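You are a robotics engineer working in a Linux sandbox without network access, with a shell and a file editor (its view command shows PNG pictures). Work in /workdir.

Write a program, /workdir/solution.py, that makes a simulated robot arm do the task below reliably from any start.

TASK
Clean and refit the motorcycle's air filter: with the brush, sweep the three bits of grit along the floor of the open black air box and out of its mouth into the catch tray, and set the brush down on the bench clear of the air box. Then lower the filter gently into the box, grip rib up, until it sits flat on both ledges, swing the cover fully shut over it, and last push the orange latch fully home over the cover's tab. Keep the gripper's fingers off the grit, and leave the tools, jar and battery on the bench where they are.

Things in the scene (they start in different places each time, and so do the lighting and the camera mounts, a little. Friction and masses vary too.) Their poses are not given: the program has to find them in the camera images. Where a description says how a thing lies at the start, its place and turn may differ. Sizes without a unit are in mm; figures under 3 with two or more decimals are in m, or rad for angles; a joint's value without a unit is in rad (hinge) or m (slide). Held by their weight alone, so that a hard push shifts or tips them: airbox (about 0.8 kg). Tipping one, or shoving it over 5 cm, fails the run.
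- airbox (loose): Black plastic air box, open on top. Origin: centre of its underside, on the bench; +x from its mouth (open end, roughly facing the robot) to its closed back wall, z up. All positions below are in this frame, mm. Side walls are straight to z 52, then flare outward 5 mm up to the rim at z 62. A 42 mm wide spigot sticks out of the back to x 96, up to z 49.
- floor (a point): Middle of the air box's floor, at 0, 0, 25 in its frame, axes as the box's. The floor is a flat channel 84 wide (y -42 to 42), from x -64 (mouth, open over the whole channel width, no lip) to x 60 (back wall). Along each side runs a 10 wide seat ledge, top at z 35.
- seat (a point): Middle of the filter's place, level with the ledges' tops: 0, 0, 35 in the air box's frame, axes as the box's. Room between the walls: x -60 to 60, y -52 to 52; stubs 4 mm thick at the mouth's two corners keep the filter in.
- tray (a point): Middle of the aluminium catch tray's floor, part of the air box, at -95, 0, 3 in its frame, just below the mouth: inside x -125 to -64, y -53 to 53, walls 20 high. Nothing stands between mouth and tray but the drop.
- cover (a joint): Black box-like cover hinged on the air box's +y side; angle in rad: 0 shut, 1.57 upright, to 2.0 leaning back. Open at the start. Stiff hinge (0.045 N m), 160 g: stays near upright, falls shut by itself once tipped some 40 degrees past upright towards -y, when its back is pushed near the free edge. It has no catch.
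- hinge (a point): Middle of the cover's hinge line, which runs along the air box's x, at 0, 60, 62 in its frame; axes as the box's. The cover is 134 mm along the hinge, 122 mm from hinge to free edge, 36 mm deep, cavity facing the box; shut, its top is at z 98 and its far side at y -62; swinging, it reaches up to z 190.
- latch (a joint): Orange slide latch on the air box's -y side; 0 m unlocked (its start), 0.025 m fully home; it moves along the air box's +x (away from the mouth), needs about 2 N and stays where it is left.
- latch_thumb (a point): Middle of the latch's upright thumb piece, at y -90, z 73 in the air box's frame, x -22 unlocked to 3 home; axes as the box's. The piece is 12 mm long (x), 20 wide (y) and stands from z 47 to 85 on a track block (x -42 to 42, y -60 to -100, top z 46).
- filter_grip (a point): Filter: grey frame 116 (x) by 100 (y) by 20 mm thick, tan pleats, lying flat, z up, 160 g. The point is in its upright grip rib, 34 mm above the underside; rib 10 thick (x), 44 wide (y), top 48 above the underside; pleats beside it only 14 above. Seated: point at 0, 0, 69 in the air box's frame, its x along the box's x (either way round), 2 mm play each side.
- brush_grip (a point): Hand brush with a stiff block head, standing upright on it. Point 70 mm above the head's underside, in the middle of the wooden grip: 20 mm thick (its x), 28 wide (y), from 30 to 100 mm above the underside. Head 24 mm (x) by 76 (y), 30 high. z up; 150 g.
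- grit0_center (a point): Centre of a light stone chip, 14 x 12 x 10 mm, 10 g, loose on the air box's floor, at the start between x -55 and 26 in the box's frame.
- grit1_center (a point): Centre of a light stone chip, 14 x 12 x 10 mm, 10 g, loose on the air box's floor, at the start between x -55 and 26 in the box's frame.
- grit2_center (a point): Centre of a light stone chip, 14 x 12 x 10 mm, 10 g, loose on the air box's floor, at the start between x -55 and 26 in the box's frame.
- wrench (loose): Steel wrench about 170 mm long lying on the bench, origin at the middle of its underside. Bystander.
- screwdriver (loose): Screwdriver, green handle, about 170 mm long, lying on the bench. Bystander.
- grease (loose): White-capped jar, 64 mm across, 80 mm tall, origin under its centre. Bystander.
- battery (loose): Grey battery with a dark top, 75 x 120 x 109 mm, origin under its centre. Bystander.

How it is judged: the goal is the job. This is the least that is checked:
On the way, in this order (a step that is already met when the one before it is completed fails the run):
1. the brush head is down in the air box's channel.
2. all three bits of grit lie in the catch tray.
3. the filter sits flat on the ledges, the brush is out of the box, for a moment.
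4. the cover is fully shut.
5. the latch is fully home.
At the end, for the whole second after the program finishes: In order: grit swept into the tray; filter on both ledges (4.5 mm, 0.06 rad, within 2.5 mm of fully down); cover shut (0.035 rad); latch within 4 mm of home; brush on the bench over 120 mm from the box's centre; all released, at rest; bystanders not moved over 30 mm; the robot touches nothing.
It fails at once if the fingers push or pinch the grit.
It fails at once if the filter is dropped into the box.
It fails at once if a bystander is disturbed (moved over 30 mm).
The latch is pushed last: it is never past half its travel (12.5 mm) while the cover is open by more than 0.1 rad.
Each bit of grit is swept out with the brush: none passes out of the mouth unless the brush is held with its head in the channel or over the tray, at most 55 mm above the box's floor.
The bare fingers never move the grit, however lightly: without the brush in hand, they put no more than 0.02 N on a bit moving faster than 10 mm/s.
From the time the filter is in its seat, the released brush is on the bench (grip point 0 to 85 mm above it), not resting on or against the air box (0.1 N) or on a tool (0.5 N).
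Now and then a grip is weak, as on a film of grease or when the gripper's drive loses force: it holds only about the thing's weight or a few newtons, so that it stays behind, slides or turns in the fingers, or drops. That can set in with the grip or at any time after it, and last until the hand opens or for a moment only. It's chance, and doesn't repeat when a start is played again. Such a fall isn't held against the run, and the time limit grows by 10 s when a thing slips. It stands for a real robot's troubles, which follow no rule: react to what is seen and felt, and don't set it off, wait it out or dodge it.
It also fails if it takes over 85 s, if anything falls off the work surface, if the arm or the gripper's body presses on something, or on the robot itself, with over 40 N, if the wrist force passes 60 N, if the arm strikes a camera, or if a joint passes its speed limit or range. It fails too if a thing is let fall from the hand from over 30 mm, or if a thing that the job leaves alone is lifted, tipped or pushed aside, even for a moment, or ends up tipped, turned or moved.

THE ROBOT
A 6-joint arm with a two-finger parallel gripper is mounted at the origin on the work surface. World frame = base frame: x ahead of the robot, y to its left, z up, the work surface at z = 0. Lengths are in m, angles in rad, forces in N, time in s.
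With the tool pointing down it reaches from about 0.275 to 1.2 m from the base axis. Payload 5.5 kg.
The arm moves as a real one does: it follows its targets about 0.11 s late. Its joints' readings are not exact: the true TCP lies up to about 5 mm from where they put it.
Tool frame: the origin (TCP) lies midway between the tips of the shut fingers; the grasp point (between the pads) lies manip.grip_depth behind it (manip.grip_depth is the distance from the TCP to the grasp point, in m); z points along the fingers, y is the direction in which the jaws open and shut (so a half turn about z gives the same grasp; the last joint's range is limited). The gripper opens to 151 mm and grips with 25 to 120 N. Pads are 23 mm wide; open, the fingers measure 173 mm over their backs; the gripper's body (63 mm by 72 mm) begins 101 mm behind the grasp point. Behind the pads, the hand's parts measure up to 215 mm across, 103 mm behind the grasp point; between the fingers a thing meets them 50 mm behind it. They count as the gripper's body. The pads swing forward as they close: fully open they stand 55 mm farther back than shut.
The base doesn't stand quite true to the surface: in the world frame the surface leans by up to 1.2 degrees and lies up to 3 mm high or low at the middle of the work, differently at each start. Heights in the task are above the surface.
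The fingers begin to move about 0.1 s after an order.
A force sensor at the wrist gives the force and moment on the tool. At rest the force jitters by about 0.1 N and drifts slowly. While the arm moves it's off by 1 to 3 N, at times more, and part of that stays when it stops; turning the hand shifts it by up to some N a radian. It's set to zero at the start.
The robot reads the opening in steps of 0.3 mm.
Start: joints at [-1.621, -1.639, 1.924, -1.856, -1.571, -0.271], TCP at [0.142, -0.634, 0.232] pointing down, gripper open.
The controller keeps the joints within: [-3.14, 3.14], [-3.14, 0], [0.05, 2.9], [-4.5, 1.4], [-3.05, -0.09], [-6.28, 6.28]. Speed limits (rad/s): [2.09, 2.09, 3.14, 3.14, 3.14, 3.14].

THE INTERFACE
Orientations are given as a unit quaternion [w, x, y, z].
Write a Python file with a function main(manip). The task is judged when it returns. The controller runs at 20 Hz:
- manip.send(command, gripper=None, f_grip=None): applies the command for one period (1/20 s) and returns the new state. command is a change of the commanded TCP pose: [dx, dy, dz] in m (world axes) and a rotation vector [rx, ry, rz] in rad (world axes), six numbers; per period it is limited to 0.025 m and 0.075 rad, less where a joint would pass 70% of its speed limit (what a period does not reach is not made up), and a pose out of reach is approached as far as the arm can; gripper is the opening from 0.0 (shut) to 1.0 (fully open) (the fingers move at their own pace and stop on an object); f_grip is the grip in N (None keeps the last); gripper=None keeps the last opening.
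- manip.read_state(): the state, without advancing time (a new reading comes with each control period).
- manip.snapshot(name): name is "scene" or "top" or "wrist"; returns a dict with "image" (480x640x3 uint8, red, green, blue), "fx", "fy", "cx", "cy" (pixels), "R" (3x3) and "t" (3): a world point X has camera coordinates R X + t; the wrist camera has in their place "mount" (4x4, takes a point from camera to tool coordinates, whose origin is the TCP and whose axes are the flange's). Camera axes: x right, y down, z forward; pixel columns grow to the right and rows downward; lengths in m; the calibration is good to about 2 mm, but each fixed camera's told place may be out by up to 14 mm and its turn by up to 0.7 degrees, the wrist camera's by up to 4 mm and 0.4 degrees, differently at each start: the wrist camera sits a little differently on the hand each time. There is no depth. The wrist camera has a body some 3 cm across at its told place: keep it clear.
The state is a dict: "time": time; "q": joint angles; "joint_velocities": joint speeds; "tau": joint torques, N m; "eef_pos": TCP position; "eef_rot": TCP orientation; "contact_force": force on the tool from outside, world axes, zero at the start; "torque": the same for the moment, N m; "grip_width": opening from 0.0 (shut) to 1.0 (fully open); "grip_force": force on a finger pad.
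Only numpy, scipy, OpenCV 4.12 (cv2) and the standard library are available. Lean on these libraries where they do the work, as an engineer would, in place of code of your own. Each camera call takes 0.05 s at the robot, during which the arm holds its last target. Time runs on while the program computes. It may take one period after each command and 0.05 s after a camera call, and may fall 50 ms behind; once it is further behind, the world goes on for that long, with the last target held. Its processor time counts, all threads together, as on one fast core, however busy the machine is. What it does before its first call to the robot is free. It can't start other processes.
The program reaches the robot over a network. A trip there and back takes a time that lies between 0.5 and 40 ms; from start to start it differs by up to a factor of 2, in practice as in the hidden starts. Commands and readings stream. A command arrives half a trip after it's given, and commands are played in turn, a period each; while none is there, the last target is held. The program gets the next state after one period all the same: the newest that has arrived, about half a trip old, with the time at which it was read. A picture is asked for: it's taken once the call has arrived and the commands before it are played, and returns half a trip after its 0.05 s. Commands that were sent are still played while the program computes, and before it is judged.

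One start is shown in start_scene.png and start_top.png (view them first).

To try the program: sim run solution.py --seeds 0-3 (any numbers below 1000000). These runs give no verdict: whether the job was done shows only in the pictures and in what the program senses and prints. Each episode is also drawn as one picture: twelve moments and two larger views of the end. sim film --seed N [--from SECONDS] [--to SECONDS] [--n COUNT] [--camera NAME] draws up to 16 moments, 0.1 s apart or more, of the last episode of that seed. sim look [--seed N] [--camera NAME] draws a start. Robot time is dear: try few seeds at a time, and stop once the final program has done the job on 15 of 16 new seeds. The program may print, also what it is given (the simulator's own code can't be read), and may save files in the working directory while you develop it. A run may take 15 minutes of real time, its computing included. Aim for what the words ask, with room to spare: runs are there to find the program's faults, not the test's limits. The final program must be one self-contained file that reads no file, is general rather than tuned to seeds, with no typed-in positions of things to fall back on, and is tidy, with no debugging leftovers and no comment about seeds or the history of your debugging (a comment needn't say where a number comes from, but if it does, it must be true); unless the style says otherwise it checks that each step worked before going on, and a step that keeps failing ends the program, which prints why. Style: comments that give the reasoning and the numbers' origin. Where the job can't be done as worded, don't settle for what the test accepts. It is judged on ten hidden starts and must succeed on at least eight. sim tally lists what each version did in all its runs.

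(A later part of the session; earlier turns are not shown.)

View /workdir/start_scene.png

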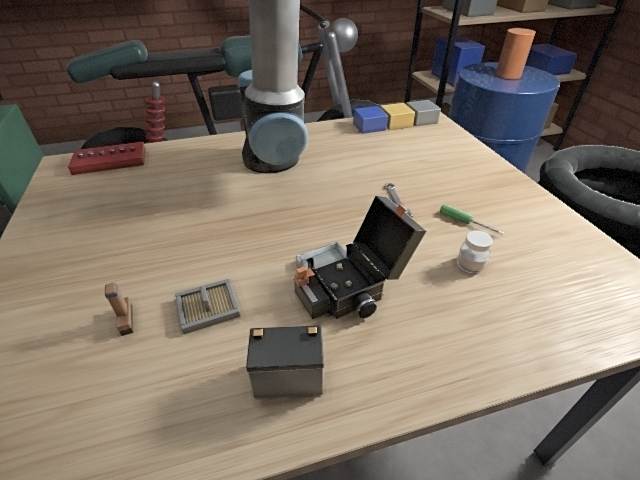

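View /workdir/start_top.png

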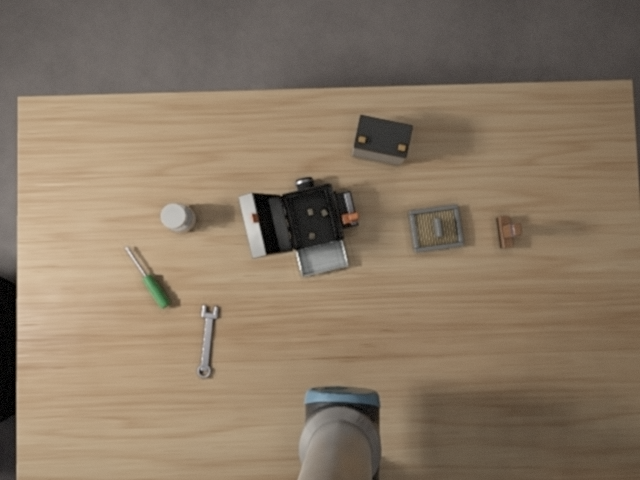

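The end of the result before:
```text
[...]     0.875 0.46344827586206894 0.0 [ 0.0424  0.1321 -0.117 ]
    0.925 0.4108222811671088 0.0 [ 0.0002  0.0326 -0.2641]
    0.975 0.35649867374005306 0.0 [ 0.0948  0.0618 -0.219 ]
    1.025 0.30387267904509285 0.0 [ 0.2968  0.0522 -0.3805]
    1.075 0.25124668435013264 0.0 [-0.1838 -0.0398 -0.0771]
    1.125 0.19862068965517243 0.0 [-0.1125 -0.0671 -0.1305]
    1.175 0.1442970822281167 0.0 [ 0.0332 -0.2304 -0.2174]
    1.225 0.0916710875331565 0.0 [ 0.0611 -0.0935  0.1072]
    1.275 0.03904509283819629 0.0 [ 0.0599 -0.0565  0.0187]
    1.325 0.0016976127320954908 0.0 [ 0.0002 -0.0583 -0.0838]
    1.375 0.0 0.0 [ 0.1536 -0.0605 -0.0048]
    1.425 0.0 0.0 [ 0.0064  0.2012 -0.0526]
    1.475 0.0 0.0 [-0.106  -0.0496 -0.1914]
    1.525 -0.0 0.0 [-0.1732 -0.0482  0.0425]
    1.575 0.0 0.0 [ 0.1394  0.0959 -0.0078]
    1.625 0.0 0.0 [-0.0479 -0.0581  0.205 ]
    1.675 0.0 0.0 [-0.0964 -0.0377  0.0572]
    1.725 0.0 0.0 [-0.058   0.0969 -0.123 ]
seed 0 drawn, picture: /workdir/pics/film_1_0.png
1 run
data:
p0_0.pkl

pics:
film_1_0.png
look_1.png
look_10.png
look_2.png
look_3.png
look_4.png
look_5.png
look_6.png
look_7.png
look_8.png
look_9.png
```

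```bash
cd /workdir; python3 -c "
import cv2,numpy as np,pickle
d=pickle.load(open('data/p0_0.pkl','rb'))
a=np.hstack([d['w2']['image'],d['scene']['image']])
t=cv2.resize(d['top']['image'][120:360,240:560],None,fx=4,fy=4,interpolation=cv2.INTER_CUBIC)
cv2.imwrite('m.png',np.vstack([a,t])[...,::-1])"
```

View /workdir/m.png

View /workdir/pics/film_1_0.png

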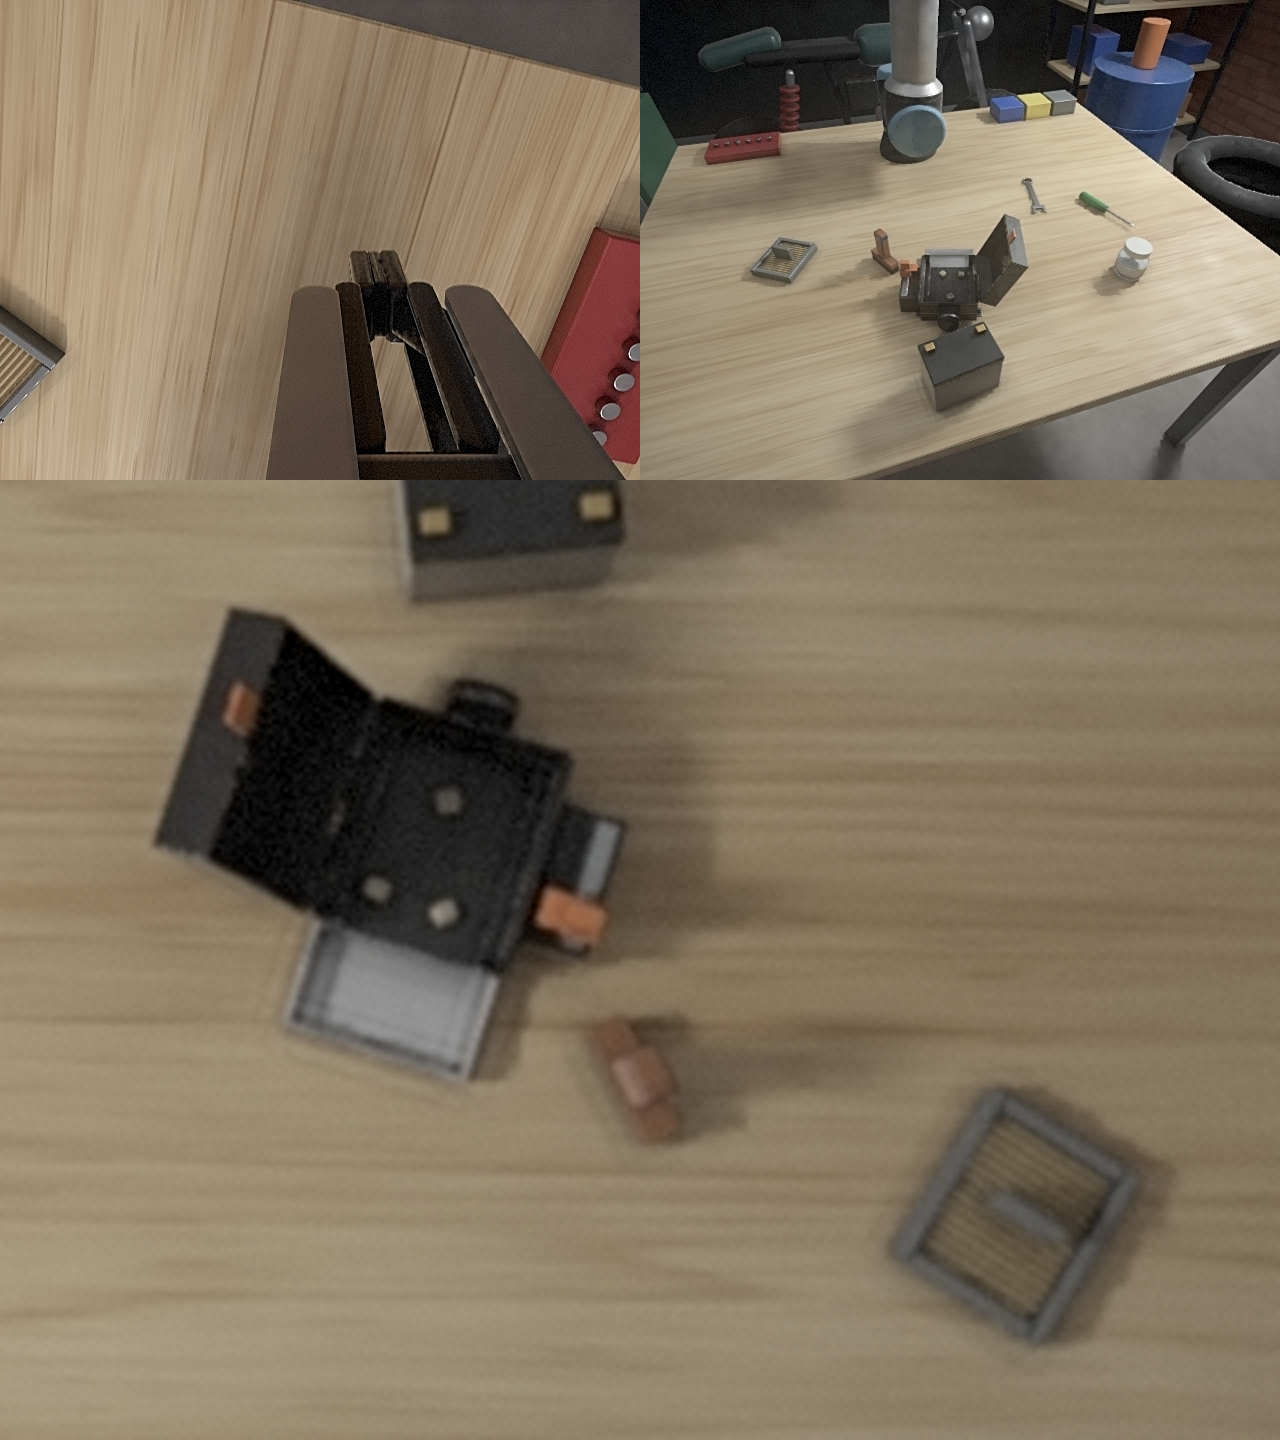

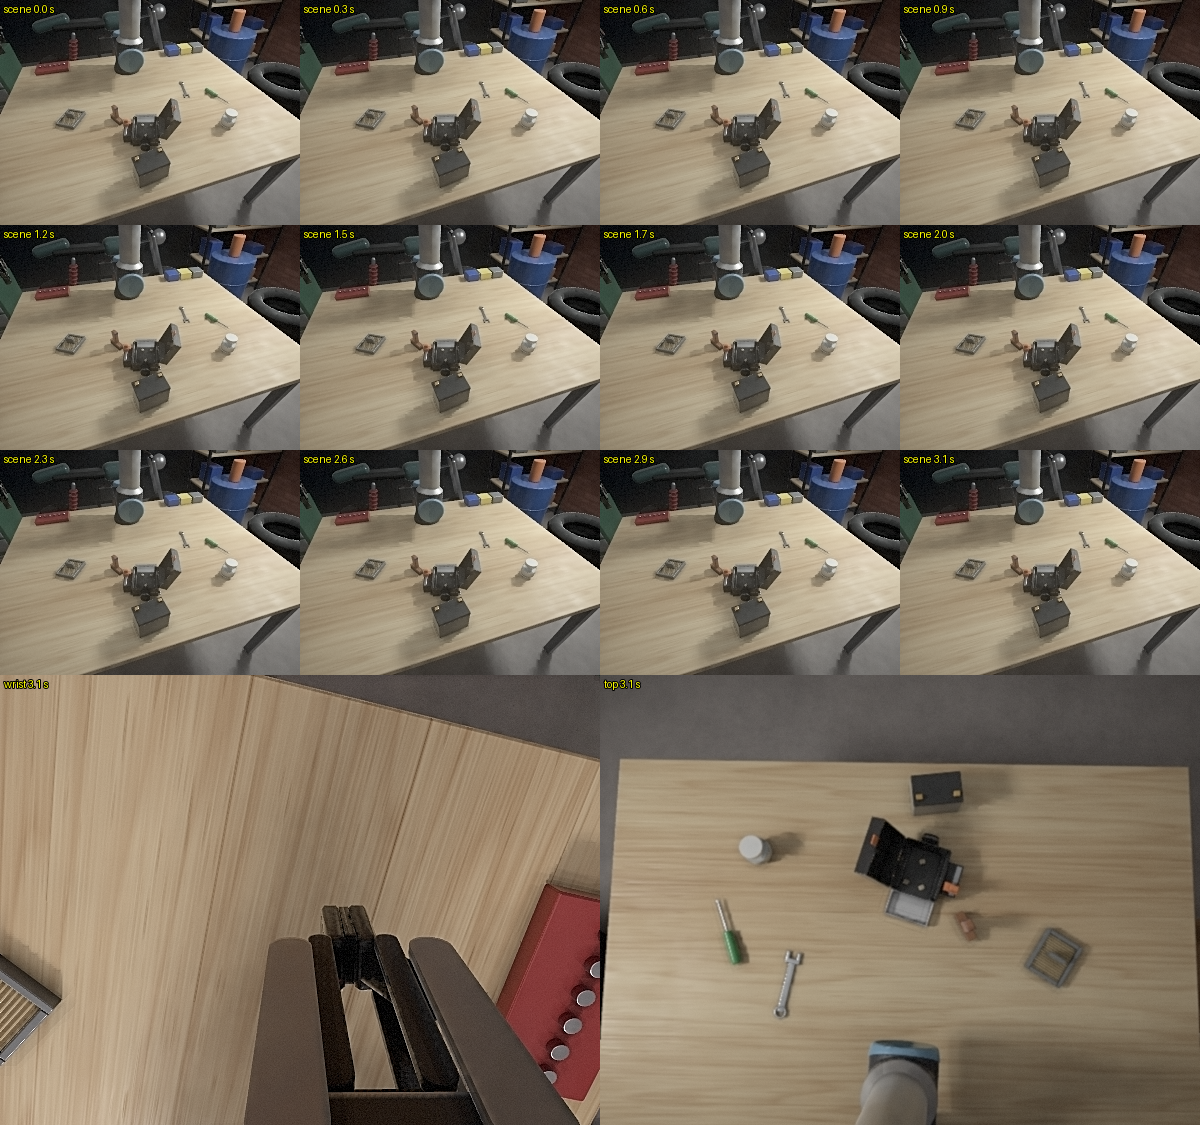

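```bash
cd /workdir; cat > probe1.py <<'E'
import numpy as np, pickle, time, os
from scipy.spatial.transform import Rotation as Rot
def quat(q): return Rot.from_quat([q[1],q[2],q[3],q[0]])
def down(yaw,tilt=0): return Rot.from_euler('z',yaw)*Rot.from_euler('x',np.pi)*Rot.from_euler('y',tilt)
def main(manip):
    np.set_printoptions(precision=4,suppress=True)
    s=manip.read_state()
    P=[s['eef_pos'].copy(),quat(s['eef_rot'])]
    log=[];views=[]
    def move(p,R,g=None):
        p=np.array(p);d=p-P[0];w=(R*P[1].inv()).as_rotvec()
        n=int(np.ceil(20*max(1.57*np.linalg.norm(d)/.45,1.57*np.linalg.norm(w)/1.3,.6)))
        u=np.diff((1-np.cos(np.linspace(0,np.pi,n+1)))/2)
        for k in u: log.append(manip.send(np.r_[d*k,w*k],g))
        P[:]=p,R
        e=[]
        for i in range(10):
            s=manip.send([0]*6);log.append(s);e.append(np.linalg.norm(s['eef_pos']-p)*1e3)
        print(np.round(e,2),(s['eef_pos']-p)*1e3,(quat(s['eef_rot'])*R.inv()).as_rotvec(),s['contact_force'])
    def snap(tag):
        v=manip.snapshot('wrist');v['state']=manip.read_state();v['tag']=tag;views.append(v)
    top=manip.snapshot('top');sc=manip.snapshot('scene')
    def bp(u,v,z):
        o=-top['R'].T@top['t'];d=top['R'].T@[(u-top['cx'])/top['fx'],(v-top['cy'])/top['fy'],1];return o+d*(z-o[2])/d[2]
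    f=bp(494,303,.02);b=bp(399,270,.05);x=bp(349,213,.025)
    print(f,b,x)
    def look(c,yaw,z,tag,g=1.0,tilt=0):
        R=down(yaw,tilt);M=np.array([.091,-.02,-.224]);ax=R.apply([-.22,0,.975]);o=R.apply(M)
        k=(c[2]-(z+o[2]))/ax[2];p=c-k*ax-o
        move(p,R,g);snap(tag)
    look(f,-1.57,.15,'filter')
    look(b,-1.57,.15,'brush')
    look(x,-1.85,.2,'box')
    look(x,-1.85,.12,'box')
    look(x,-1.85,.22,'box')
    look(x,-0.9,.22,'box')
    look(x,-0.2,.22,'box')
    look(x,-2.7,.22,'box')
    look(x,-3.4,.22,'box',tilt=-.2)
    look(b,-3.0,.18,'brush',tilt=-.2)
    look(f,-3.0,.12,'filter',tilt=-.2)
    pickle.dump(dict(top=top,scene=sc,views=views,log=log),open('data/p1.pkl','wb'))
E
sim run probe1.py --seeds 0; python3 -c "
import cv2,numpy as np,pickle
d=pickle.load(open('data/p1.pkl','rb'))
im=[v['image'] for v in d['views']]+[d['scene']['image']]
cv2.imwrite('m.png',np.vstack([np.hstack(im[i:i+3]) for i in (0,3,6,9)])[...,::-1])"
```

View /workdir/m.png

```text
seed 0: ran (19.42 s)
  peaks (forces smoothed over 0.04 s; joint_speed as a share of its limit): {'wrist_N': 3.28, 'joint_speed': 0.6}
  printed:
    [ 0.447  -0.3822  0.02  ] [ 0.5213 -0.159   0.05  ] [ 0.6554 -0.0457  0.025 ]
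    [4.91 1.88 0.58 0.14 0.03 0.04 0.04 0.02 0.01 0.02] [ 0.0123 -0.0093  0.0169] [-0. -0. -0.] [ 0.2386 -0.2163 -0.1893]
    [8.06 3.14 0.99 0.23 0.03 0.03 0.03 0.02 0.02 0.03] [ 0.0231 -0.0138  0.0223] [-0. -0. -0.] [ 0.4529 -0.2719 -0.0335]
    [9.81 3.77 1.17 0.28 0.05 0.04 0.04 0.02 0.01 0.  ] [-0.0006 -0.0028 -0.0007] [-0.  0.  0.] [ 0.6984 -0.4192 -0.0254]
    [5.12 1.81 0.57 0.28 0.15 0.09 0.02 0.02 0.01 0.01] [ 0.0053 -0.0086  0.0055] [-0.  0. -0.] [ 0.8454 -0.3649  0.1325]
    [6.22 2.16 0.64 0.33 0.22 0.11 0.05 0.03 0.03 0.02] [ 0.0026 -0.0117  0.0109] [-0. -0. -0.] [ 0.8248 -0.2187 -0.1097]
    [0.33 0.12 0.04 0.   0.01 0.03 0.01 0.01 0.02 0.01] [ 0.0003 -0.013   0.0025] [-0.  0. -0.] [-0.8137  0.1158  0.0797]
    [0.45 0.18 0.05 0.02 0.02 0.01 0.01 0.01 0.01 0.03] [ 0.0123 -0.0163  0.0194] [-0. -0. -0.] [-2.018  -0.7187  0.2109]
    [0.11 0.06 0.03 0.01 0.02 0.01 0.02 0.02 0.01 0.01] [ 0.0062 -0.0041  0.0043] [-0.  0.  0.] [ 1.4333 -1.7898  0.1399]
    [0.77 0.18 0.05 0.06 0.05 0.03 0.01 0.01 0.02 0.01] [ 0.0012 -0.0091  0.0059] [ 0.  0. -0.] [ 1.1757 -3.1287  0.6142]
    [9.65 3.74 1.15 0.27 0.11 0.1  0.07 0.05 0.03 0.01] [-0.0003 -0.0067  0.0054] [ 0.  0. -0.] [ 1.5114 -2.0778  0.5632]
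    [7.87 3.03 0.95 0.24 0.07 0.06 0.05 0.03 0.02 0.02] [-0.0014 -0.0148  0.0049] [ 0.  0. -0.] [ 1.218  -1.9219  0.3015]
seed 0 drawn, picture: /workdir/pics/film_2_0.png
1 run
```

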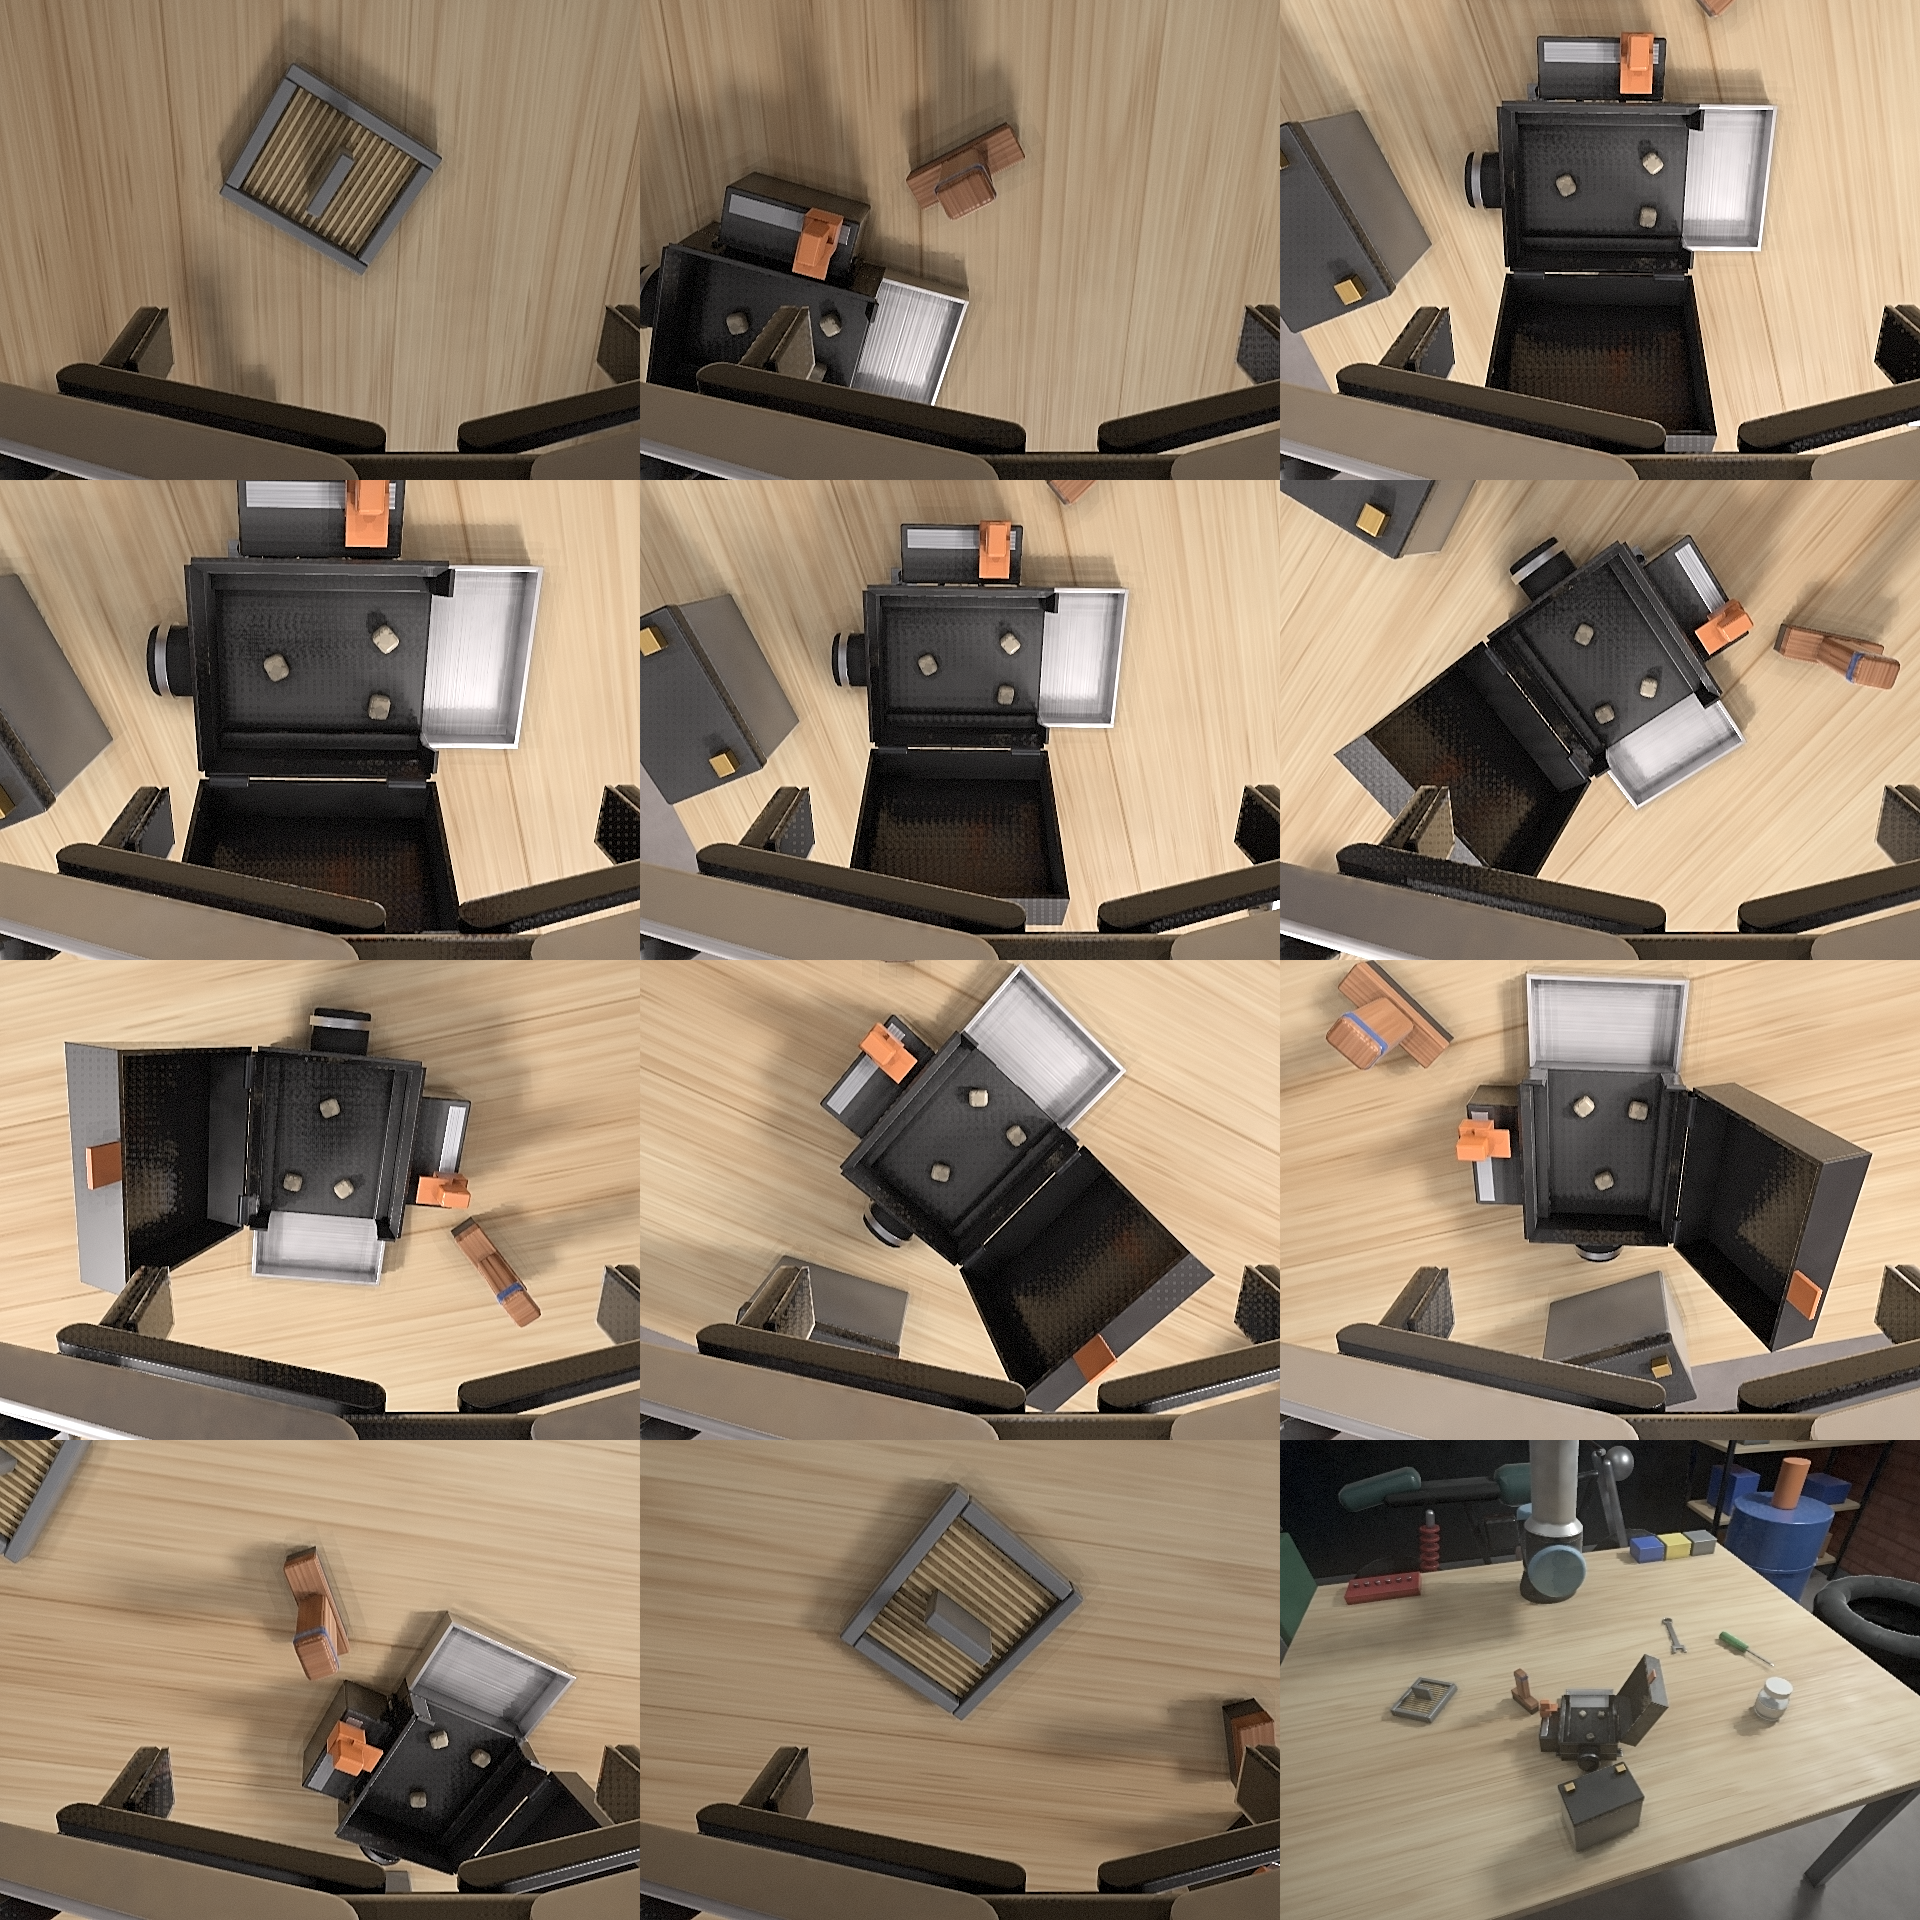

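```bash
cd /workdir; python3 -c "
import cv2,numpy as np,pickle
d=pickle.load(open('data/p1.pkl','rb'))
im=[v['image'] for v in d['views']]
g=lambda a:(255*(a/255)**.6).astype('uint8')
z=lambda a,k:cv2.resize(a,None,fx=k,fy=k,interpolation=cv2.INTER_CUBIC)
cv2.imwrite('m.png',np.vstack([z(g(im[3][0:330,130:560]),3),z(g(im[8][0:330,30:460]),3)])[...,::-1])
cv2.imwrite('m2.png',np.vstack([np.hstack([z(im[5][40:240,400:640],4),z(im[9][90:290,220:460],4)]),np.hstack([z(im[0][50:290,210:450],4),z(im[10][40:280,200:440],4)])])[...,::-1])"
```

View /workdir/m.png

View /workdir/m2.png

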